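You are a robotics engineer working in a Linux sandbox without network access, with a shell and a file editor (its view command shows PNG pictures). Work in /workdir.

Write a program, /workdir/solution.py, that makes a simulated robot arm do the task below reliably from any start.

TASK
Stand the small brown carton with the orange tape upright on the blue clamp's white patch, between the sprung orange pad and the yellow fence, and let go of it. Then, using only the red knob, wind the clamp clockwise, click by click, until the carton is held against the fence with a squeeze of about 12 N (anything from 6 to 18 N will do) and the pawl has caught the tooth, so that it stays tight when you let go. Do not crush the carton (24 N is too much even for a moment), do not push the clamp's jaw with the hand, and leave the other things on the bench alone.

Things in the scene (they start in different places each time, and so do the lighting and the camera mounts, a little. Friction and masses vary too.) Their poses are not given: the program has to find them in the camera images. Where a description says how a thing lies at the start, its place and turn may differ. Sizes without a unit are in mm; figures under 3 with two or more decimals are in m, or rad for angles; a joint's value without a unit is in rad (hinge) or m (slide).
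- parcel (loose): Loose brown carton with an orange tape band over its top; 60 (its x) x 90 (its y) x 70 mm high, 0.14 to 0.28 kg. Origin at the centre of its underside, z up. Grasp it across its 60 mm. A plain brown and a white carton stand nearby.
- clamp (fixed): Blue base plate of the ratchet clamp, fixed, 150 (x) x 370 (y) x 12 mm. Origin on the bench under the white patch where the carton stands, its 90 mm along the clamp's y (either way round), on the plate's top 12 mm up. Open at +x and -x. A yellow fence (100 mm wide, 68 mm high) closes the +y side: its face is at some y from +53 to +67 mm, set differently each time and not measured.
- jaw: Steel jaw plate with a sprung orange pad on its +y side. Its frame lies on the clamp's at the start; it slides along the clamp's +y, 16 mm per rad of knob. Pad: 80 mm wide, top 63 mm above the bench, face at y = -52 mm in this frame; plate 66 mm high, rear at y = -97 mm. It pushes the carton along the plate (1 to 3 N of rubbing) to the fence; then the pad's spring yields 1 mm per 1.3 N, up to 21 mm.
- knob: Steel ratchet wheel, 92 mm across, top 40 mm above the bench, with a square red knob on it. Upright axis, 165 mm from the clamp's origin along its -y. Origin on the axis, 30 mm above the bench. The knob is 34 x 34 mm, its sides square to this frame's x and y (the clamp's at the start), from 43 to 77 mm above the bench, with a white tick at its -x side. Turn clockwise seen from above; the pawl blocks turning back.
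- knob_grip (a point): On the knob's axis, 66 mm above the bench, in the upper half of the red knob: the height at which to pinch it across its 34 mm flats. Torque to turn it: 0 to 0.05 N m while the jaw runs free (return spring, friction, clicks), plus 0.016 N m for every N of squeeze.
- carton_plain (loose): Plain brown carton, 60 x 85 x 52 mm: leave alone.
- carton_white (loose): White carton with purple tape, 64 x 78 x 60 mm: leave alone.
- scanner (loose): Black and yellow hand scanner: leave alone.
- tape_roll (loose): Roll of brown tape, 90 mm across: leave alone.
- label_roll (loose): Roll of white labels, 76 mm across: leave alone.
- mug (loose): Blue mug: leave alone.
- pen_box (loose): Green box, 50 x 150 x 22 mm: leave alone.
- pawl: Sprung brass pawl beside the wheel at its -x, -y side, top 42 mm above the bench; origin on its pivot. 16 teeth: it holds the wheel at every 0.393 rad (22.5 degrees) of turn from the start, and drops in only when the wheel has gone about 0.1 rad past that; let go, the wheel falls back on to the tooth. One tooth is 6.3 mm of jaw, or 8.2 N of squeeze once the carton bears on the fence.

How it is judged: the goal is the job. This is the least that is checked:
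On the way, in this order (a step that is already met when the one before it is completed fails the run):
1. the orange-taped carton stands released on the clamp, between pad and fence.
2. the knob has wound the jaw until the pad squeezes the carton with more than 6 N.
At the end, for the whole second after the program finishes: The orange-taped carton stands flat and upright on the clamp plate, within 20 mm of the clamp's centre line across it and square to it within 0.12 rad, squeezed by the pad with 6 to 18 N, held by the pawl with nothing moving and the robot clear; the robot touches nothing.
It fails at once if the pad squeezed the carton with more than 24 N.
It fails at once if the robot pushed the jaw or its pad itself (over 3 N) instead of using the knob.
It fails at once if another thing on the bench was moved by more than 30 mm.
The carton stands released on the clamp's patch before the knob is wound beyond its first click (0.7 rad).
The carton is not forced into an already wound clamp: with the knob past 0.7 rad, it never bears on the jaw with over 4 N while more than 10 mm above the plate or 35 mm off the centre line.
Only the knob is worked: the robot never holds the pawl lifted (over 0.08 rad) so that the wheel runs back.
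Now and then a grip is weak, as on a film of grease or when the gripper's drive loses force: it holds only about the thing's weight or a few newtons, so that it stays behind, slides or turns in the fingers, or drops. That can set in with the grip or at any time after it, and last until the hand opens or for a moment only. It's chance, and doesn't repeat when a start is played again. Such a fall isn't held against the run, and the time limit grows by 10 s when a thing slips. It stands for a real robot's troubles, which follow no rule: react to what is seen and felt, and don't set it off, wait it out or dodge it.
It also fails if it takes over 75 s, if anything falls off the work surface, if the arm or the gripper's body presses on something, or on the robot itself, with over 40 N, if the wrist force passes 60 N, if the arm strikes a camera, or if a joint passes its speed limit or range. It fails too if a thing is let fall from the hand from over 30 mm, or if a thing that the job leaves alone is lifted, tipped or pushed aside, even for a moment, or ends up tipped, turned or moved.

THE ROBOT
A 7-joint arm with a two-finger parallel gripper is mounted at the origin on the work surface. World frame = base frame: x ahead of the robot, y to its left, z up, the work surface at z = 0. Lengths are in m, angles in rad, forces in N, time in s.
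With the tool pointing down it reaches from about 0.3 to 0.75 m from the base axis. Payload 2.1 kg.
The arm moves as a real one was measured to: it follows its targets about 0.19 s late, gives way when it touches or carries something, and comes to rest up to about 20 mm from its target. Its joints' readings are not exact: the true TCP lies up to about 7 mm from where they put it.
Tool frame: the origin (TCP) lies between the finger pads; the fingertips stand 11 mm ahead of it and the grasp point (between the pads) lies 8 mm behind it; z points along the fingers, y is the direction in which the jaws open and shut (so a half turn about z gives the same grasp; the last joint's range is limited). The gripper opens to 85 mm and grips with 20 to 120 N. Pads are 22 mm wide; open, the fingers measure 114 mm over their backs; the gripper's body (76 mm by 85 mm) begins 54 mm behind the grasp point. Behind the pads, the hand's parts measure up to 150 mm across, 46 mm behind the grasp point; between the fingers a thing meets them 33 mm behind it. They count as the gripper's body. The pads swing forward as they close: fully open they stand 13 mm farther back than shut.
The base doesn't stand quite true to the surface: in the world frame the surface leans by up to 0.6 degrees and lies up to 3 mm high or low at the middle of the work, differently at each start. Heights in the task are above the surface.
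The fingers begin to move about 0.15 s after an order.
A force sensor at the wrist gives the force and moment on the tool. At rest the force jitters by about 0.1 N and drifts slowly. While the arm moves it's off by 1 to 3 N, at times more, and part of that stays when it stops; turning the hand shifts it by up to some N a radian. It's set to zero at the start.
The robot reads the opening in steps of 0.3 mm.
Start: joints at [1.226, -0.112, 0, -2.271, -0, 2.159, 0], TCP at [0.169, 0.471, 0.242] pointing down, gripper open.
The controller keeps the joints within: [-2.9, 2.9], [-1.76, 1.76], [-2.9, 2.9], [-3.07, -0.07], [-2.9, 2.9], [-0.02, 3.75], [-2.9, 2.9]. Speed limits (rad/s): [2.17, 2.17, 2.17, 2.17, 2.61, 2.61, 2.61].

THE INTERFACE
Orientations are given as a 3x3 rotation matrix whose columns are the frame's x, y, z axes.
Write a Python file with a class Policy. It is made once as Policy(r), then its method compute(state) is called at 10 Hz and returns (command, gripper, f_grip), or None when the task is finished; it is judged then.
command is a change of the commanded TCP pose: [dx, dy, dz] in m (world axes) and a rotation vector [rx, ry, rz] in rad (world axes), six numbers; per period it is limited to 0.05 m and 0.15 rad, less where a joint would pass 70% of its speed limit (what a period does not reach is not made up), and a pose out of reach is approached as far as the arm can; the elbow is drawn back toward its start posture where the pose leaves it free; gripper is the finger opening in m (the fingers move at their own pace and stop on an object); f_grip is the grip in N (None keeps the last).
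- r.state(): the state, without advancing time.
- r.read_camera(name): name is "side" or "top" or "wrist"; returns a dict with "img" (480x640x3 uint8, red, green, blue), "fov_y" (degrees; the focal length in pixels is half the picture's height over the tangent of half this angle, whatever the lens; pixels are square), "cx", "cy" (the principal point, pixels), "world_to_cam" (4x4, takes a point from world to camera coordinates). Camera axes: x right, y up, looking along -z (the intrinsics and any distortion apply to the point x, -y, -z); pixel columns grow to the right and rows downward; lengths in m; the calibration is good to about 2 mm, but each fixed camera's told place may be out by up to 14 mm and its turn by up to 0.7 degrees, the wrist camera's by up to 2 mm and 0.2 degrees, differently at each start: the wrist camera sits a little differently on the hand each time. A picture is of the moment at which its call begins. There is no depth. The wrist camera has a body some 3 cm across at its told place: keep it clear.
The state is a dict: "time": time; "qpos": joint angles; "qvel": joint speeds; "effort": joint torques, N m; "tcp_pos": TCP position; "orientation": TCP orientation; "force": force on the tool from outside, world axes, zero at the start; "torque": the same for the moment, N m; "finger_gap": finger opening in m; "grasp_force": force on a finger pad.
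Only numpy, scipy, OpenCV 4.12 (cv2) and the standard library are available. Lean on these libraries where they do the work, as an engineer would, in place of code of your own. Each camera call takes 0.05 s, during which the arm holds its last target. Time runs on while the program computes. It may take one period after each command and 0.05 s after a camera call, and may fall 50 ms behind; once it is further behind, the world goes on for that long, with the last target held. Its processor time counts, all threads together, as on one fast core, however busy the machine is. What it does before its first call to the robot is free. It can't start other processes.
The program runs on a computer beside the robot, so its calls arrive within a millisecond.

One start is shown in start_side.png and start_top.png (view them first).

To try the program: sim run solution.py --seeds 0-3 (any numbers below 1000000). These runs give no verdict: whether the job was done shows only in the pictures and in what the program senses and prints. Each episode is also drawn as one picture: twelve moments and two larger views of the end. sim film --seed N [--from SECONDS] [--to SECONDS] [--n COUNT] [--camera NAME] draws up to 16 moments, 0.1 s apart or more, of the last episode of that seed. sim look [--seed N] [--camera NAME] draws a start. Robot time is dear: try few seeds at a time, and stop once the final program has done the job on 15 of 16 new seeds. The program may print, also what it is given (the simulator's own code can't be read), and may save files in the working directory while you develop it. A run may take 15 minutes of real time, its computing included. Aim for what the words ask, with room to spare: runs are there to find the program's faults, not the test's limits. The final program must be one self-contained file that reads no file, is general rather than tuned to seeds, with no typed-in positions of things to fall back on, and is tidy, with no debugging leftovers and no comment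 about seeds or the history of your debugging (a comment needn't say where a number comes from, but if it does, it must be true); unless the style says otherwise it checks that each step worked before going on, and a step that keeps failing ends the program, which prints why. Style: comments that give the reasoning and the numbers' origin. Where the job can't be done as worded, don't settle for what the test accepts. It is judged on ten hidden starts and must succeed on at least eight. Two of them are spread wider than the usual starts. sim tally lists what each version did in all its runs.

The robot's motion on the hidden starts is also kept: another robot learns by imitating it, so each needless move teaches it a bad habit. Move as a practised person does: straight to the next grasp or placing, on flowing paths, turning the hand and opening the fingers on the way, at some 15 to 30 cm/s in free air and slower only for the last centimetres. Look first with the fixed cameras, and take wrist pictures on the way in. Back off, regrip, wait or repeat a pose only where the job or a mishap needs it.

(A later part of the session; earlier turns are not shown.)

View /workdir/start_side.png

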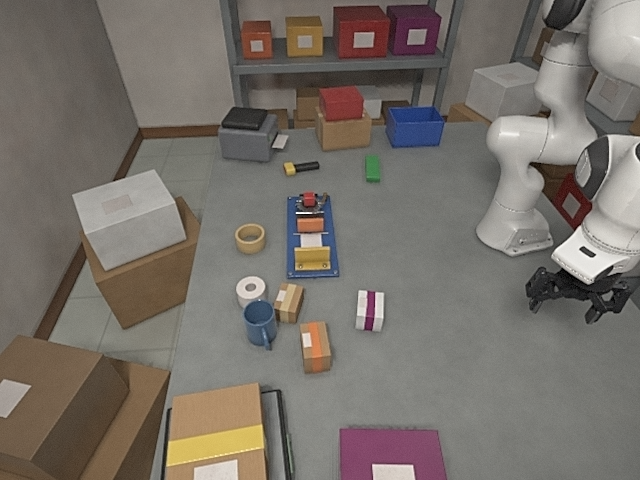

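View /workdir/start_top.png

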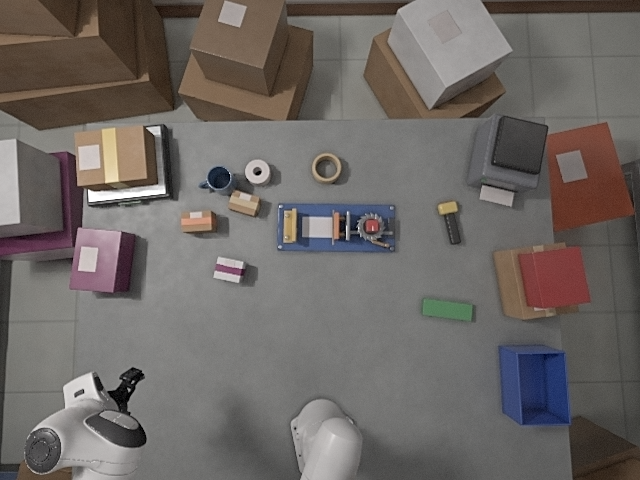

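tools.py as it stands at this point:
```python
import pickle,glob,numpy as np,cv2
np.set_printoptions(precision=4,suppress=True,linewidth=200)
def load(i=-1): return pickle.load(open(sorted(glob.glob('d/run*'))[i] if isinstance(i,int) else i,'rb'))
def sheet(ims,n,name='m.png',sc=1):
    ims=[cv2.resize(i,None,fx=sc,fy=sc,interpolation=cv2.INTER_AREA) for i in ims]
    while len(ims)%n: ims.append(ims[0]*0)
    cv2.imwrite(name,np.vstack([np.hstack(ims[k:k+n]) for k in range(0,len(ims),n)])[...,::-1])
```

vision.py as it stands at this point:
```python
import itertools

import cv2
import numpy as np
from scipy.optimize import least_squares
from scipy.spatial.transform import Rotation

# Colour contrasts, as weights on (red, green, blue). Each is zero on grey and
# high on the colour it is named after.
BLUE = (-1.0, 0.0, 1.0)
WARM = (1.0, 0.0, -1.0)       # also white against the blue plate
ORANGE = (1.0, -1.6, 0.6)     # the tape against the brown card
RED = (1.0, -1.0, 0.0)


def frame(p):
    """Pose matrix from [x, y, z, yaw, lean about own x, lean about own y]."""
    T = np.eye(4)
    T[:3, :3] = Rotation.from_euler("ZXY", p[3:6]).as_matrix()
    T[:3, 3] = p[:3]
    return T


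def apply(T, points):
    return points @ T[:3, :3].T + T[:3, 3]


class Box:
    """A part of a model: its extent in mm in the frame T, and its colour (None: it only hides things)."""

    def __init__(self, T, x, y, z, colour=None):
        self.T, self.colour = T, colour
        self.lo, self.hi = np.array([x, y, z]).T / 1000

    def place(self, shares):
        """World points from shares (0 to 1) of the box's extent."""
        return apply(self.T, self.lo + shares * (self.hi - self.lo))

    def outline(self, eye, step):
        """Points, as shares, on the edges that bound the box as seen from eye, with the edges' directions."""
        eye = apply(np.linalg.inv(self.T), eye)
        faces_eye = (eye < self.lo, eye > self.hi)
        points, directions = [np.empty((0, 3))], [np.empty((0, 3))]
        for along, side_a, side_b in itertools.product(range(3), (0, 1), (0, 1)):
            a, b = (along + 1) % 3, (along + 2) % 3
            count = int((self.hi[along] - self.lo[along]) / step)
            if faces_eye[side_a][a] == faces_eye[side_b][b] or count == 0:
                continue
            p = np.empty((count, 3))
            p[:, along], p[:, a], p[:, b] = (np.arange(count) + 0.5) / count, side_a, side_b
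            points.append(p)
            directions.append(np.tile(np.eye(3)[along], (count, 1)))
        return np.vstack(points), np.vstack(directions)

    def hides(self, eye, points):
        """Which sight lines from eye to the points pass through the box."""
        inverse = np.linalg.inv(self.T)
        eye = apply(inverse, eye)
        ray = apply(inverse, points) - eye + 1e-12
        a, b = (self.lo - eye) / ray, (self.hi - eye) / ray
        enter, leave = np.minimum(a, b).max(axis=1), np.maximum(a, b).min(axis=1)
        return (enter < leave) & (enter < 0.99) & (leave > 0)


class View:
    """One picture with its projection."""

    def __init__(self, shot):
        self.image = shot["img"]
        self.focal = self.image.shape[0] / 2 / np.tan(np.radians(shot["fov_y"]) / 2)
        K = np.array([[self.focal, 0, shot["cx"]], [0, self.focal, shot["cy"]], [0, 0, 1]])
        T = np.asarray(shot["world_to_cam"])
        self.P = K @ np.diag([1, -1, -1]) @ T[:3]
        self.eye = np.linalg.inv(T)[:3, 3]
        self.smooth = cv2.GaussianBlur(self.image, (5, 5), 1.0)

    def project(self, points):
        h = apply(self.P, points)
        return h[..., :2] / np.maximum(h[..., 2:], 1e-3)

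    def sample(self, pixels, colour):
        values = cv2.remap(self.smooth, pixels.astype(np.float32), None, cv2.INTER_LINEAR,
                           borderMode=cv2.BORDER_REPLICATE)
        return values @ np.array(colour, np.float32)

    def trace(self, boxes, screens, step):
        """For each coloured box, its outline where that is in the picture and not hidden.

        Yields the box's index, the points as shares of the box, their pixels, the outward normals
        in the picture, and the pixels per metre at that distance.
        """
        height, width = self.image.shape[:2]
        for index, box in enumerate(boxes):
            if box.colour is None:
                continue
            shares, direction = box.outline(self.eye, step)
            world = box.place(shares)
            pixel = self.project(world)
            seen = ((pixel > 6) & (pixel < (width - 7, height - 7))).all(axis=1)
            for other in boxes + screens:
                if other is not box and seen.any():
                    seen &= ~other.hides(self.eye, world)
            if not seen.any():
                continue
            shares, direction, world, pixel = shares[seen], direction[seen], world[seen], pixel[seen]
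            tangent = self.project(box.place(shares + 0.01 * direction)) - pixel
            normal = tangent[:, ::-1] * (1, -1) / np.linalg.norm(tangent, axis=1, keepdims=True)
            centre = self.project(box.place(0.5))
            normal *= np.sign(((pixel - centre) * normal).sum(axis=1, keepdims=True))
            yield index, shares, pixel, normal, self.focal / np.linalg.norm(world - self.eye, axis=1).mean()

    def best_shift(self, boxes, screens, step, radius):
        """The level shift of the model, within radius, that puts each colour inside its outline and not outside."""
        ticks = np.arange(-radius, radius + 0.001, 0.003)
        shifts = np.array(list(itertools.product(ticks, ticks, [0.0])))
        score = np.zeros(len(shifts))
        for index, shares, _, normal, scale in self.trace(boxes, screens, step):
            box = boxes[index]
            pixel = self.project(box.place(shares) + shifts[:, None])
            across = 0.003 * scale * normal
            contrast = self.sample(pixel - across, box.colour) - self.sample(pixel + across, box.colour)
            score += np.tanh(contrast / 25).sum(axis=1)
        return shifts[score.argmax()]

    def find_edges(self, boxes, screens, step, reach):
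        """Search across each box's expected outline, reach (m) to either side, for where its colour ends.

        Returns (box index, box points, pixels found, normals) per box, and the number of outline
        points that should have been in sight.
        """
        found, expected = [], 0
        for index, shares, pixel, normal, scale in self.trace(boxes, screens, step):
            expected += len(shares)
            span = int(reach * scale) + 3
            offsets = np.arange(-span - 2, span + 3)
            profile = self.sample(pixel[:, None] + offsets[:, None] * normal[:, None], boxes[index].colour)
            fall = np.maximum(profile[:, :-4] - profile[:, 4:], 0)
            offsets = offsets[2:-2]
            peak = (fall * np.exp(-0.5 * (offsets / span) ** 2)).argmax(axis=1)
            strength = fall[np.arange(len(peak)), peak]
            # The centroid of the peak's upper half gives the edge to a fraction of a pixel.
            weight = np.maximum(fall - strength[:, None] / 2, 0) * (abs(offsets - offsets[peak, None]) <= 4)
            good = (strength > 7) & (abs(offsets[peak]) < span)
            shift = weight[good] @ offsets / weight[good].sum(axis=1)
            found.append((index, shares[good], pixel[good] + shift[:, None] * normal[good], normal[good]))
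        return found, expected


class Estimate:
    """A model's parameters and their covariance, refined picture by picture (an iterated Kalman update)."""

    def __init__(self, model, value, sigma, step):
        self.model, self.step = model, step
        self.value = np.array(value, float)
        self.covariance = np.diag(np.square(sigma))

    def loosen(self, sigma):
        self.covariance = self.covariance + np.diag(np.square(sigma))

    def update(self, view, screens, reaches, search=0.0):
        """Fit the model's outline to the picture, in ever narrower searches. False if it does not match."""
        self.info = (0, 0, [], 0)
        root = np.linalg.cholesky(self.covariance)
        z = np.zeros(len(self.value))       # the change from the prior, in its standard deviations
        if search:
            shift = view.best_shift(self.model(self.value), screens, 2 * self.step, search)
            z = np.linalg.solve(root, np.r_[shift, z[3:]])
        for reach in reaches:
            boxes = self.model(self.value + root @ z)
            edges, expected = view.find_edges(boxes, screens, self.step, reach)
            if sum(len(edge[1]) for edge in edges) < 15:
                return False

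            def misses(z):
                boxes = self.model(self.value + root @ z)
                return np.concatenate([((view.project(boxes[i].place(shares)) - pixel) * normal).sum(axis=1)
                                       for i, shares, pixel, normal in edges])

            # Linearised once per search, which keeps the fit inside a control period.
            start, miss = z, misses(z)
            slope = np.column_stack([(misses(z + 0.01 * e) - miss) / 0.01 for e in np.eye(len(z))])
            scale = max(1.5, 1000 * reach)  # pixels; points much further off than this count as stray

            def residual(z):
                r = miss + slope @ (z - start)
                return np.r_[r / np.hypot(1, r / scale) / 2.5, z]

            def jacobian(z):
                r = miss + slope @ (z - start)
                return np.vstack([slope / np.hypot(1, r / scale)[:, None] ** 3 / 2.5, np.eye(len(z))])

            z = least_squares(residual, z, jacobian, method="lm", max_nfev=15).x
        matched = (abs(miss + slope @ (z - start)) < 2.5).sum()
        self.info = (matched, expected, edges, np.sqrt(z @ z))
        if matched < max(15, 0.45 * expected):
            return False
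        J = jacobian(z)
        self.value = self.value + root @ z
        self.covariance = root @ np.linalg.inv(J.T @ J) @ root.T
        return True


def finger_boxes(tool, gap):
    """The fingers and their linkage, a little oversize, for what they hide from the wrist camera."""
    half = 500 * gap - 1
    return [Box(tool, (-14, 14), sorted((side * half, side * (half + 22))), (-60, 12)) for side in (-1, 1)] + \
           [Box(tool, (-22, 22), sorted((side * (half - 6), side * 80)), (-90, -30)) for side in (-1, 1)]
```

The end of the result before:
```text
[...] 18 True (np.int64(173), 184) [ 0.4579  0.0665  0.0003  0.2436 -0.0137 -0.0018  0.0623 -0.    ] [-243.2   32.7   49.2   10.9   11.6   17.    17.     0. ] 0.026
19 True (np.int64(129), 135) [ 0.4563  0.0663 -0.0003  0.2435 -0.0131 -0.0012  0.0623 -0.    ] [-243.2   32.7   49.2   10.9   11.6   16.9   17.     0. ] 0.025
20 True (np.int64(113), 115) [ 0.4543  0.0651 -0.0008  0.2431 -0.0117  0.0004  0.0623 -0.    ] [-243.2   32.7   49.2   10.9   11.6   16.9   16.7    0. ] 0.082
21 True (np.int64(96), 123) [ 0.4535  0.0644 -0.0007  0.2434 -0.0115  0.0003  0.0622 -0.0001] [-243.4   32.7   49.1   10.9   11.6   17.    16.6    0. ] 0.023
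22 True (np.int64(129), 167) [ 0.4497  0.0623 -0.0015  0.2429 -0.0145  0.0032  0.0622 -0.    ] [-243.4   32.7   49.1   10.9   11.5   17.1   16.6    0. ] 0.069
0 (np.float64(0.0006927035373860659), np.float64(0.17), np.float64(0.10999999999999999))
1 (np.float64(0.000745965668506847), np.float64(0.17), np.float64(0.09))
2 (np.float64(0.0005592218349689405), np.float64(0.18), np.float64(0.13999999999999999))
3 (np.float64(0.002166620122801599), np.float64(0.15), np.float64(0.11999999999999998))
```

```bash
cd /workdir; cat > solution.py <<'E'
"""Stand the orange-taped carton in the ratchet clamp and wind the clamp to about 12 N.

The top camera finds the carton and the clamp to 2 or 3 cm. On the way in, box models of both are
fitted to the edges in wrist pictures. These are placed by the same joint readings as the hand, so
the readings' errors cancel as the hand gets close. The knob is wound in one grip to the tooth that
gives nearest to 12 N, judged from the fence's place as seen and from the torque as felt.

A pose is [x, y, z, yaw, lean about y, lean about x]. The hand's frame has z up, x across the
fingers and y along the pads, so that it is parallel to the carton's, the clamp's or the knob's
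frame when it works on them. Units are m, rad, N and s, except that boxes are sized in mm.
"""
import itertools

import cv2
import numpy as np
from scipy.optimize import least_squares
from scipy.spatial.transform import Rotation

cv2.setNumThreads(1)    # the time of all threads counts against the control period

# From the task's description.
CARTON_WIDTH, CARTON_LENGTH, CARTON_HEIGHT = 0.060, 0.090, 0.070
PLATE_TOP, FENCE_TOP, KNOB_TOP = 0.012, 0.068, 0.077
PAD_FACE, KNOB_Y, KNOB_WIDTH = -0.052, -0.165, 0.034
FENCE_RANGE = (0.053, 0.067)
TOOTH = 2 * np.pi / 16
JAW_PER_RAD = 0.016                 # m per rad, and so also N m of torque per N of squeeze
SQUEEZE_PER_RAD = 1300 * JAW_PER_RAD
SQUEEZE = 12.0
FINGERTIP = 0.011                   # ahead of the TCP

# Grips. The carton is taken by its top 30 mm: it hangs below the pads, and the fingers hardly dip
# between its lower neighbours. The gripper's least force is ample for its 2.8 N at most.
CARTON_GRIP_HEIGHT, CARTON_OPENING, CARTON_FORCE = 0.046, 0.076, 20.0
# The grasp point, 8 mm above the TCP, goes 2 mm above the advised 66 mm, for room over the pawl.
KNOB_GRIP_HEIGHT, KNOB_OPENING, KNOB_FORCE = 0.060, 0.054, 70.0
PAST_TOOTH = 0.17                   # the pawl drops in about 0.1 rad past a tooth
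CARRY_HEIGHT = 0.095                # of the carton's underside: over the fence and the other cartons
SPEED, TURN_RATE = 0.20, 0.75       # means over a stroke; the peaks are 1.57 times these
TRIES = 4

XY, Z, YAW, LEAN = [0, 1], [2], [3], [4, 5]
LEVEL = XY + YAW + LEAN             # all but the height
ALL = LEVEL + Z
FENCE, KNOB = 6, 7                  # the clamp's parameters after its pose
HAND_IN_TOOL = np.array([[0.0, 1, 0], [1, 0, 0], [0, 0, -1]])

# Colour contrasts as weights on (red, green, blue), all zero on grey.
BLUE = (-1.0, 0.0, 1.0)
WARM = (1.0, 0.0, -1.0)             # brown or yellow, and white against the blue plate
ORANGE = (1.0, -1.6, 0.6)           # the tape against the brown card
RED = (1.0, -1.0, 0.0)
NOT_RED = (-1.0, 1.0, 0.0)


class Failure(Exception):
    """A step that cannot be made to work; the message says why."""


def frame(pose):
    T = np.eye(4)
    T[:3, :3] = Rotation.from_euler("zyx", pose[3:6]).as_matrix()
    T[:3, 3] = pose[:3]
    return T


def pose_of(T, near_yaw=0.0):
    pose = np.r_[T[:3, 3], Rotation.from_matrix(T[:3, :3]).as_euler("zyx")]
    pose[3] = near_yaw + wrap(pose[3] - near_yaw)
    return pose


def offset(x=0.0, y=0.0, z=0.0, yaw=0.0):
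    c, s = np.cos(yaw), np.sin(yaw)
    return np.array([[c, -s, 0, x], [s, c, 0, y], [0, 0, 1, z], [0, 0, 0, 1]])


def apply(T, points):
    return points @ T[:3, :3].T + T[:3, 3]


def wrap(angle, period=2 * np.pi):
    return (angle + period / 2) % period - period / 2


# ---------------------------------------------------------------------------------------- models

class Box:
    """A part of a model: its extent in mm in the frame T, and its colour (None: it only hides things)."""

    def __init__(self, T, x, y, z, colour=None):
        self.T, self.colour = T, colour
        self.lo, self.hi = np.array([x, y, z]).T / 1000

    def place(self, shares):
        """World points from shares (0 to 1) of the box's extent."""
        return apply(self.T, self.lo + shares * (self.hi - self.lo))

    def outline(self, eye, step):
        """Points, as shares, on the edges that bound the box as seen from eye, with the edges' directions."""
        eye = apply(np.linalg.inv(self.T), eye)
        faces_eye = (eye < self.lo, eye > self.hi)
        points, directions = [np.empty((0, 3))], [np.empty((0, 3))]
        for along, side_a, side_b in itertools.product(range(3), (0, 1), (0, 1)):
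            a, b = (along + 1) % 3, (along + 2) % 3
            count = int((self.hi[along] - self.lo[along]) / step)
            if faces_eye[side_a][a] == faces_eye[side_b][b] or count == 0:
                continue
            p = np.empty((count, 3))
            p[:, along], p[:, a], p[:, b] = (np.arange(count) + 0.5) / count, side_a, side_b
            points.append(p)
            directions.append(np.tile(np.eye(3)[along], (count, 1)))
        return np.vstack(points), np.vstack(directions)

    def hides(self, eye, points):
        """Which sight lines from eye to the points pass through the box."""
        inverse = np.linalg.inv(self.T)
        eye = apply(inverse, eye)
        ray = apply(inverse, points) - eye + 1e-12
        a, b = (self.lo - eye) / ray, (self.hi - eye) / ray
        enter, leave = np.minimum(a, b).max(axis=1), np.maximum(a, b).min(axis=1)
        return (enter < leave) & (enter < 0.99) & (leave > 0)


def carton_boxes(T):
    """The carton, and its tape (22 mm wide in wrist pictures) over the top and down both ends."""
    return [Box(T, (-30, 30), (-45, 45), (0, 70), WARM),
            Box(T, (-11, 11), (-45, 45), (70, 70.3), ORANGE),
            Box(T, (-11, 11), (-45.3, -45), (0, 70), ORANGE),
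            Box(T, (-11, 11), (45, 45.3), (0, 70), ORANGE)]


def carton_model(pose):
    return carton_boxes(frame(pose))


def clamp_model(p):
    """The clamp from its pose, fence place and knob angle. Sizes not in the task were measured in wrist pictures."""
    T = frame(p)
    knob = T @ offset(y=KNOB_Y, yaw=-p[KNOB])
    fence, jaw = 1000 * p[FENCE], 1000 * JAW_PER_RAD * p[KNOB]
    pad = min(jaw - 52, fence - 90)
    return [Box(T, (-75, 75), (-243.5, 126.5), (0, 12), BLUE),
            Box(T, (-32.7, 32.7), (-49, 49), (12, 12.3), WARM),                 # white patch
            Box(T, (-55, 55), (-55, -47), (12, 13)),                            # painted line at its end
            Box(T, (-50, 50), (fence, fence + 11), (12, 68), WARM),
            Box(T, (-45, 45), (fence + 11, fence + 38), (12, 18)),              # the fence's foot
            Box(T, (-40, 40), (pad - 11.6, pad), (17, 63), RED),
            Box(T, (-45, 45), (jaw - 97, jaw - 89), (12, 66)),
            Box(knob, (-16.7, 16.7), (-16.7, 16.7), (43, 77), RED),
            Box(knob, (-16, -1), (-1.7, 1.7), (77, 77.3), NOT_RED)]             # white tick


def finger_boxes(hand, gap):
    """The fingers and their linkage, a little oversize, for what they hide from the wrist camera."""
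    half = 500 * gap
    return [box for side in (-1, 1) for box in (
        Box(hand, sorted((side * (half + 1), side * (half + 22))), (-14, 14), (-12, 60)),
        Box(hand, sorted((side * (half - 7), side * 80)), (-22, 22), (30, 90)))]


# ---------------------------------------------------------------------------------------- vision

class View:
    """One picture, its projection, and the boxes (the robot's own parts) that screen some of it."""

    def __init__(self, shot, screens=()):
        self.image = cv2.GaussianBlur(shot["img"], (5, 5), 1.0)
        self.focal = self.image.shape[0] / 2 / np.tan(np.radians(shot["fov_y"]) / 2)
        K = np.array([[self.focal, 0, shot["cx"]], [0, self.focal, shot["cy"]], [0, 0, 1]])
        T = np.asarray(shot["world_to_cam"])
        self.P = K @ np.diag([1, -1, -1]) @ T[:3]
        self.eye = np.linalg.inv(T)[:3, 3]
        self.screens = list(screens)

    def project(self, points):
        h = apply(self.P, points)
        return h[..., :2] / np.maximum(h[..., 2:], 1e-3)

    def sample(self, pixels, colour):
        values = cv2.remap(self.image, pixels.astype(np.float32), None, cv2.INTER_LINEAR,
                           borderMode=cv2.BORDER_REPLICATE)
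        return values @ np.array(colour, np.float32)

    def blobs(self, height, masks):
        """Rectangles (centre, width, length, yaw) round coloured patches within the arm's reach.

        The picture is laid on the level plane at this height, with the bench's grey as its white
        balance. masks(hue in degrees, saturation) gives the masks to take patches from.
        """
        cell, corner, cells = 0.002, np.array([0.15, -0.6]), (350, 600)
        plane = np.array([[cell, 0, corner[0]], [0, cell, corner[1]], [0, 0, height], [0, 0, 1]])
        plan = cv2.warpPerspective(self.image, self.P @ plane, cells, flags=cv2.INTER_LINEAR | cv2.WARP_INVERSE_MAP)
        some = plan[::5, ::5].reshape(-1, 3).astype(np.float32)
        some = some[np.ptp(some, axis=1) < 0.2 * some.max(axis=1)]
        grey = np.median(some, axis=0) if len(some) else np.ones(3, np.float32)
        hue, saturation, _ = cv2.split(cv2.cvtColor(plan / grey, cv2.COLOR_RGB2HSV))
        for mask in masks(hue, saturation):
            for contour in cv2.findContours(mask.astype(np.uint8), cv2.RETR_EXTERNAL, cv2.CHAIN_APPROX_SIMPLE)[0]:
                centre, (width, length), degrees = cv2.minAreaRect(contour)
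                yaw = np.radians(degrees) + (np.pi / 2 if width > length else 0)
                yield corner + cell * np.array(centre), cell * min(width, length), cell * max(width, length), yaw

    def trace(self, boxes, step):
        """For each coloured box, its outline where that is in the picture and not hidden.

        Yields the box's index, the points as shares of the box, their pixels, the outward normals
        in the picture, and the pixels per metre at that distance.
        """
        height, width = self.image.shape[:2]
        for index, box in enumerate(boxes):
            if box.colour is None:
                continue
            shares, direction = box.outline(self.eye, step)
            world = box.place(shares)
            pixel = self.project(world)
            seen = ((pixel > 6) & (pixel < (width - 7, height - 7))).all(axis=1)
            for other in boxes + self.screens:
                if other is not box and seen.any():
                    seen &= ~other.hides(self.eye, world)
            if not seen.any():
                continue
            shares, direction, world, pixel = shares[seen], direction[seen], world[seen], pixel[seen]
            tangent = self.project(box.place(shares + 0.01 * direction)) - pixel
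            normal = tangent[:, ::-1] * (1, -1) / (np.linalg.norm(tangent, axis=1, keepdims=True) + 1e-9)
            normal *= np.sign(((pixel - self.project(box.place(0.5))) * normal).sum(axis=1, keepdims=True))
            yield index, shares, pixel, normal, self.focal / np.linalg.norm(world - self.eye, axis=1).mean()

    def match(self, boxes, radius=0.0, step=0.007):
        """The level shift within radius that best puts each colour inside its outline and not outside.

        Returns the shift and its score, which is 1 for a clear contrast all round.
        """
        ticks = 0.004 * np.arange(-round(radius / 0.004), round(radius / 0.004) + 1)
        shifts = np.array(list(itertools.product(ticks, ticks, [0.0])))
        score, count = np.zeros(len(shifts)), 0
        for index, shares, _, normal, scale in self.trace(boxes, step):
            box = boxes[index]
            h = apply(self.P, box.place(shares)) + (shifts @ self.P[:, :3].T)[:, None]
            pixel, across = h[..., :2] / h[..., 2:], max(2.0, 0.003 * scale) * normal
            contrast = self.sample(pixel - across, box.colour) - self.sample(pixel + across, box.colour)
            score += np.tanh(contrast / 20).sum(axis=1)
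            count += len(shares)
        return shifts[score.argmax()], score.max() / max(count, 30)

    def find_edges(self, boxes, step, reach):
        """Search across each box's expected outline, reach to either side, for where its colour ends.

        Returns (box index, shares, pixels found, normals) per box, and the number of outline
        points that should have been in sight.
        """
        found, expected = [], 0
        for index, shares, pixel, normal, scale in self.trace(boxes, step):
            expected += len(shares)
            span = int(reach * scale) + 3
            offsets = np.arange(-span - 2, span + 3)
            profile = self.sample(pixel[:, None] + offsets[:, None] * normal[:, None], boxes[index].colour)
            fall = np.maximum(profile[:, :-4] - profile[:, 4:], 0)
            offsets = offsets[2:-2]
            peak = (fall * np.exp(-0.5 * (offsets / span) ** 2)).argmax(axis=1)
            strength = fall[np.arange(len(peak)), peak]
            # The centroid of the peak's upper half gives the edge to a fraction of a pixel.
            weight = np.maximum(fall - strength[:, None] / 2, 0) * (abs(offsets - offsets[peak, None]) <= 4)
            good = (strength > 6) & (abs(offsets[peak]) < span)
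            shift = weight[good] @ offsets / weight[good].sum(axis=1)
            found.append((index, shares[good], pixel[good] + shift[:, None] * normal[good], normal[good]))
        return found, expected


class Estimate:
    """A model's parameters and their covariance, refined picture by picture (an iterated Kalman update)."""

    STEP = 0.005        # between outline points
    NOISE = 2.5         # pixels; well over one point's scatter, as neighbouring points err together

    def __init__(self, model, value, sigma):
        self.model = model
        self.value = np.array(value, float)
        self.covariance = np.diag(np.square(sigma))
        self.fits = 0

    @property
    def frame(self):
        return frame(self.value)

    @property
    def boxes(self):
        return self.model(self.value)

    def loosen(self, sigma):
        """Allow the first parameters to have changed by about this much."""
        first = np.arange(len(sigma))
        self.covariance[first, first] += np.square(sigma)

    def update(self, view, search=0.0, reaches=(0.006, 0.002), least=30):
        """Fit the outline to the picture in ever narrower searches. False, and no change, if it does not match."""
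        root = np.linalg.cholesky(self.covariance)
        unit = np.eye(len(self.value))
        z = np.zeros(len(self.value))       # the change from the prior, in its standard deviations
        if search:
            z = np.linalg.solve(root, np.r_[view.match(self.boxes, search)[0], z[3:]])
        for reach in reaches:
            edges, expected = view.find_edges(self.model(self.value + root @ z), self.STEP, reach)
            if sum(len(edge[1]) for edge in edges) < least:
                return False

            def misses(z):
                boxes = self.model(self.value + root @ z)
                return np.concatenate([((view.project(boxes[i].place(shares)) - pixel) * normal).sum(axis=1)
                                       for i, shares, pixel, normal in edges])

            # Linearised once per search, which keeps the fit well inside a control period.
            start, miss = z, misses(z)
            slope = np.column_stack([(misses(z + 0.01 * e) - miss) / 0.01 for e in unit])
            stray = 1000 * reach            # pixels; points much further off than this lose their pull

            def residual(z):
                r = miss + slope @ (z - start)
                return np.r_[r / np.hypot(1, r / stray) / self.NOISE, z]

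            def jacobian(z):
                r = miss + slope @ (z - start)
                return np.vstack([slope / np.hypot(1, r / stray)[:, None] ** 3 / self.NOISE, unit])

            z = least_squares(residual, z, jacobian, method="lm", max_nfev=15).x
        matched = (abs(miss + slope @ (z - start)) < 2.5).sum()
        if matched < max(least, 0.5 * expected):
            return False
        J = jacobian(z)
        self.value = self.value + root @ z
        self.covariance = root @ np.linalg.inv(J.T @ J) @ root.T
        self.fits += 1
        return True


def best_pose(view, model, guesses, least_score):
    """The guess that matches the picture best, shifted to its best place; None if none is good enough."""
    best = None
    for guess in guesses:
        shift, score = view.match(model(guess), 0.012)
        if score > least_score:
            best, least_score = np.r_[guess[:3] + shift, guess[3:]], score
    return best


def find_clamp(view):
    """The clamp's parameters, from a blue patch of about its plate's size tried both ways round."""
    def masks(hue, saturation):
        return [cv2.morphologyEx(((hue > 200) & (hue < 250) & (saturation > least)).astype(np.uint8),
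                                 cv2.MORPH_CLOSE, np.ones((5, 5))) for least in (0.12, 0.2, 0.3)]

    guesses = [np.r_[apply(offset(*centre, 0, turn), np.array([0, 0.0585, 0])), wrap(turn), 0, 0,
                     np.mean(FENCE_RANGE), 0]       # the origin is 58.5 mm from the plate's middle
               for centre, width, length, yaw in view.blobs(PLATE_TOP, masks)
               if 0.12 < width < 0.19 and 0.3 < length < 0.42 for turn in (yaw, yaw + np.pi)]
    return best_pose(view, clamp_model, guesses, 0.3)


def find_carton(view, floor=0.0):
    """The pose of the carton standing at this height, from an orange patch of about its tape's size."""
    def masks(hue, saturation):     # the tape's hue is 14 to 21 degrees, the card's 26 to 32
        return [(hue > 6) & (hue < most) & (saturation > 0.22) for most in (19, 22, 25)]

    guesses = [np.r_[centre, floor, wrap(yaw + turn, np.pi), 0, 0]
               for centre, width, length, yaw in view.blobs(floor + CARTON_HEIGHT, masks)
               if 0.01 < width < 0.05 and 0.06 < length < 0.14 for turn in (-0.1, 0, 0.1)]
    return best_pose(view, carton_model, guesses, 0.35)


# ---------------------------------------------------------------------------------------- motion

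class Arm:
    """Moves the hand along a sum of smooth strokes, which may overlap to round corners or amend a goal.

    Friction and load leave the arm short of its target. What a model of its lag does not explain
    is taken as such an error and added to the command, except on axes held by a contact.
    """

    DELAY, LAG = 0.14, 0.105        # dead time and time constant, fitted to moves in free air

    def __init__(self, state):
        self.pose = np.zeros(6)
        self.sense(state)
        self.start, self.goal, self.sent = self.pose.copy(), self.pose.copy(), self.pose.copy()
        self.strokes = []           # (start time, duration, change)
        self.orders = []            # (time, change sent)
        self.trim = np.zeros(6)
        self.trimmed = ALL

    def sense(self, state):
        self.time = state["time"]
        self.frame = np.eye(4)
        self.frame[:3, :3] = np.asarray(state["orientation"]) @ HAND_IN_TOOL
        self.frame[:3, 3] = state["tcp_pos"]
        self.pose = pose_of(self.frame, self.pose[3])

    def move(self, axes, goal, duration, delay=0.0):
        """Add a stroke that takes these axes to the goal pose's values."""
        change = np.zeros(6)
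        change[axes] = goal[axes] - self.goal[axes]
        self.goal += change
        self.strokes.append((self.time + delay, duration, change))

    def move_axis(self, axis, value, duration, delay=0.0):
        self.move(axis, np.full(6, value), duration, delay)

    def travel_time(self, goal):
        return max(0.5, np.linalg.norm(goal[XY] - self.goal[XY]) / SPEED, abs(goal[3] - self.goal[3]) / TURN_RATE)

    def reference(self, time):
        return self.start + sum(change * (1 - np.cos(np.pi * np.clip((time - begin) / duration, 0, 1))) / 2
                                for begin, duration, change in self.strokes)

    def halt(self, axes=ALL):
        """Drop what is left of the strokes on these axes."""
        self.start[axes] = self.goal[axes] = self.reference(self.time)[axes]
        for _, _, change in self.strokes:
            change[axes] = 0

    def command(self):
        pending = sum(change * np.exp(-max(self.time - time - self.DELAY, 0) / self.LAG)
                      for time, change in self.orders[-12:])
        error = self.sent - pending - self.pose
        self.trim[self.trimmed] += 0.4 * (error - self.trim)[self.trimmed]
        self.trim = np.clip(self.trim, -1, 1) if False else np.clip(self.trim, -TRIM_LIMIT, TRIM_LIMIT)
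        change = self.reference(self.time + 0.1) + self.trim - self.sent
        # Kept inside the controller's limits per period, so that self.sent stays its true target.
        change[:3] /= max(1, np.linalg.norm(change[:3]) / 0.049)
        change[3:] /= max(1, np.linalg.norm(change[3:]) / 0.145)
        turn = frame(self.sent + change)[:3, :3] @ frame(self.sent)[:3, :3].T
        self.sent = self.sent + change
        self.orders.append((self.time, change))
        return np.r_[change[:3], Rotation.from_matrix(turn).as_rotvec()]


TRIM_LIMIT = np.array([0.03, 0.03, 0.03, 0.2, 0.08, 0.08])
E
sed -i 's/np.clip(self.trim, -1, 1) if False else //' solution.py
cat > tc.py <<'E'
from solution import *
from tools import *
import time
st,c=pickle.load(open(sorted(glob.glob('d/start*'))[0],'rb'))
ims=[]
import sys
for i in range(1,41):
  c['top']['img']=cv2.imread(f'looks/top_{i}.png')[...,::-1].copy()
  t=time.process_time();v=View(c['top']);cl=find_clamp(v);p=find_carton(v);t=time.process_time()-t
  im=c['top']['img'].copy();o=[]
  for val,m,sg in((cl,clamp_model,[.01,.01,.01,.05,.005,.005,.004,.002]),(p,carton_model,[.01,.01,.001,.1,.001,.001])):
    if val is None: o.append(None);continue
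    e=Estimate(m,val,sg);s=v.match(e.boxes)[1];ok=e.update(v);o+=[round(s,2),ok,e.value-val]
    for _,_,px,_,_ in v.trace(e.boxes,.008):
      for q in px: im[int(round(q[1])),int(round(q[0]))]=(0,255,0)
  print(i,'%.2f'%t,*o); ims.append(im[170:340,140:440])
sheet(ims,6)
E
python3 tc.py
```

View /workdir/m.png

```text
1 1.22 0.77 True [-0.0001 -0.0011 -0.0018 -0.0005  0.0006 -0.0008  0.0038 -0.    ] 0.68 True [-0.0016 -0.0011 -0.0001 -0.0143 -0.      0.    ]
2 0.12 0.68 True [ 0.0008 -0.001  -0.0075 -0.0046  0.0003  0.0011  0.0029 -0.    ] 0.75 True [-0.0004 -0.0027 -0.     -0.0642 -0.      0.    ]
3 0.96 0.68 True [ 0.0008 -0.004  -0.0023 -0.002  -0.0003  0.0008  0.0016 -0.    ] 0.73 True [-0.0012 -0.0013 -0.0001  0.0307 -0.      0.    ]
4 0.24 0.69 True [ 0.0009 -0.0021 -0.0096 -0.0007  0.0004  0.0006  0.0002  0.    ] 0.69 True [ 0.0013 -0.0026 -0.0001 -0.0728 -0.      0.    ]
5 0.24 0.73 True [-0.     -0.0017 -0.001   0.0045  0.0002  0.0011  0.0003 -0.    ] 0.75 True [ 0.0011 -0.0022 -0.0001 -0.0538  0.      0.    ]
6 0.17 0.6 True [-0.0007 -0.0005  0.0019 -0.0045 -0.0002  0.0005  0.0038 -0.    ] 0.59 True [-0.0001  0.0004 -0.     -0.082  -0.      0.    ]
7 0.20 0.67 True [-0.0028  0.0014  0.0091 -0.0031  0.0009  0.0007  0.0071 -0.    ] 0.72 True [ 0.0001 -0.0004 -0.0001  0.0236 -0.      0.    ]
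8 0.21 0.73 True [-0.0006 -0.0017 -0.0003 -0.0032 -0.0001  0.0004  0.0019 -0.    ] 0.72 True [ 0.0002 -0.0012 -0.0001  0.0194 -0.      0.    ]
9 0.25 0.7 True [ 0.0014 -0.0005 -0.0063 -0.0018  0.0006  0.0006  0.0055 -0.    ] 0.71 True [-0.0003 -0.0012 -0.0001  0.0178  0.      0.    ]
10 0.23 0.74 True [ 0.0011 -0.0007 -0.0067 -0.0043 -0.0003 -0.001   0.0011  0.    ] 0.74 True [ 0.001  -0.0028 -0.0001  0.0023 -0.      0.    ]
11 0.24 0.75 True [ 0.0019 -0.0004 -0.0058 -0.0016  0.0002  0.      0.0073 -0.    ] 0.77 True [-0.     -0.002  -0.0001 -0.0748 -0.      0.    ]
12 0.27 0.7 True [-0.0008 -0.0006 -0.0008 -0.0021  0.0002  0.0011 -0.0001 -0.    ] 0.71 True [-0.0015 -0.0036 -0.0001  0.0142  0.      0.    ]
13 0.22 0.61 True [ 0.0008  0.0003 -0.003  -0.0019 -0.0001  0.0009  0.0062 -0.    ] 0.65 True [-0.0019  0.0002 -0.0001  0.0124 -0.      0.    ]
14 0.11 0.73 True [ 0.0008 -0.002  -0.0007 -0.0011 -0.0001  0.0015  0.0044 -0.    ] 0.69 True [ 0.0001 -0.0016 -0.0001  0.0289 -0.      0.    ]
15 0.12 0.7 True [ 0.0013  0.0015 -0.0068  0.0014  0.0001  0.      0.0001  0.    ] 0.67 True [-0.001  -0.0025 -0.0001 -0.0097 -0.      0.    ]
16 0.14 0.77 True [ 0.0006  0.0011 -0.0061 -0.0026  0.0007 -0.0005 -0.0016  0.    ] 0.78 True [-0.0003 -0.0015 -0.     -0.0064  0.      0.    ]
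17 0.14 0.69 True [-0.0001  0.0007  0.0033 -0.005  -0.0003  0.0001  0.0024  0.    ] 0.69 True [-0.0014  0.     -0.      0.0707 -0.      0.    ]
18 0.23 0.66 True [-0.0001 -0.0015 -0.0063 -0.0066 -0.0003  0.0011  0.0033 -0.    ] 0.73 True [ 0.0003  0.0002 -0.0001  0.0331 -0.      0.    ]
19 0.11 0.71 True [-0.0003 -0.001  -0.0018  0.0009  0.0002 -0.0002  0.0051 -0.    ] 0.65 True [ 0.0002  0.0006 -0.0001 -0.0983  0.      0.    ]
20 0.92 0.71 True [ 0.0027  0.0009 -0.0059 -0.0092 -0.0004  0.0005 -0.0012 -0.    ] 0.76 True [-0.0001 -0.0009 -0.     -0.0142 -0.      0.    ]
21 0.09 0.65 True [ 0.0003  0.0012  0.0092 -0.0048  0.0002 -0.      0.0086  0.    ] 0.62 True [-0.001   0.0004 -0.      0.0793 -0.      0.    ]
22 0.09 0.7 True [ 0.0004 -0.0003  0.0162 -0.0068  0.0002  0.      0.0086  0.    ] 0.68 True [-0.0007 -0.002  -0.0001  0.025  -0.      0.    ]
23 0.42 0.72 True [ 0.0008 -0.0018 -0.0091 -0.0025 -0.0003  0.001   0.0052 -0.    ] 0.74 True [-0.0009 -0.0015 -0.0001  0.015  -0.      0.    ]
24 0.21 0.69 True [ 0.0001 -0.0003 -0.     -0.0073  0.0007  0.0013  0.0035 -0.    ] 0.68 True [-0.0003 -0.0006 -0.0001  0.0298 -0.      0.    ]
25 0.18 0.71 True [ 0.0004 -0.002  -0.0134 -0.0027  0.0001  0.0001  0.0005  0.    ] 0.73 True [ 0.0026 -0.0025 -0.0001 -0.0023 -0.      0.    ]
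26 0.18 0.69 True [ 0.0006 -0.0024 -0.0103 -0.0085 -0.0003  0.001   0.0013 -0.    ] 0.58 True [-0.001  -0.0013 -0.0001  0.0621  0.      0.    ]
27 0.14 0.72 True [-0.001  -0.     -0.0029 -0.003  -0.0002  0.0005  0.0064  0.    ] 0.74 True [ 0.0017 -0.0005 -0.0001 -0.0481  0.      0.    ]
28 0.10 0.73 True [ 0.0011 -0.0009 -0.0084  0.0077  0.0002  0.0001  0.0015  0.    ] 0.79 True [ 0.0006 -0.002  -0.0001  0.0018 -0.      0.    ]
29 0.38 0.74 True [ 0.0004 -0.0022  0.0052 -0.0055  0.0001 -0.0014  0.0005  0.    ] 0.76 True [ 0.001  -0.003  -0.     -0.1006 -0.      0.    ]
30 0.10 0.66 True [-0.0004 -0.0007  0.0087 -0.0028  0.0006  0.0009  0.0069 -0.    ] 0.71 True [ 0.0013 -0.0011 -0.0001  0.0115  0.      0.    ]
31 0.12 0.75 True [ 0.0007  0.0012 -0.0102  0.0001  0.0003  0.0009 -0.0019  0.    ] 0.74 True [ 0.0007 -0.0011 -0.0001 -0.0298 -0.      0.    ]
32 0.46 0.66 True [-0.0007  0.0011  0.0075 -0.0029 -0.      0.0005  0.0065 -0.    ] 0.71 True [ 0.0002  0.0001 -0.0001 -0.0064 -0.      0.    ]
33 0.47 0.7 True [ 0.0028  0.0037  0.0139  0.0033 -0.0007  0.0004  0.0001 -0.    ] 0.68 True [ 0.0003 -0.0012 -0.     -0.0078 -0.     -0.    ]
34 0.21 0.66 True [ 0.0008 -0.0013 -0.0078 -0.0043  0.0005  0.0002  0.0062 -0.    ] 0.7 True [-0.0004 -0.0034 -0.0001 -0.0052  0.      0.    ]
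35 0.14 0.67 True [ 0.0025 -0.0006  0.0101  0.0017 -0.0001  0.0001 -0.0026  0.    ] 0.68 True [-0.0001 -0.0009 -0.0001 -0.0368 -0.      0.    ]
36 0.09 0.71 True [ 0.0005 -0.0019  0.0022 -0.0043 -0.0001  0.0012  0.0023 -0.    ] 0.71 True [-0.0012 -0.0008 -0.     -0.0292 -0.      0.    ]
37 0.72 0.63 True [ 0.0001 -0.0025  0.0087 -0.001   0.0012  0.0008  0.0025 -0.    ] 0.74 True [-0.001  -0.0031 -0.      0.0803  0.      0.0001]
38 0.49 0.76 True [ 0.001   0.0026 -0.0024 -0.0014  0.0001  0.0001 -0.0011  0.    ] 0.69 True [ 0.0004 -0.0018 -0.0001 -0.0102 -0.      0.    ]
39 0.12 0.67 True [ 0.0011 -0.0037 -0.008  -0.0038  0.0001  0.0014  0.0044 -0.    ] 0.72 True [ 0.0005 -0.0004 -0.0001  0.0033 -0.      0.    ]
40 0.23 0.65 True [-0.0001 -0.0001  0.001  -0.0014  0.0004  0.0005  0.006  -0.    ] 0.69 True [ 0.0011 -0.0033 -0.0001 -0.0428 -0.      0.    ]
```

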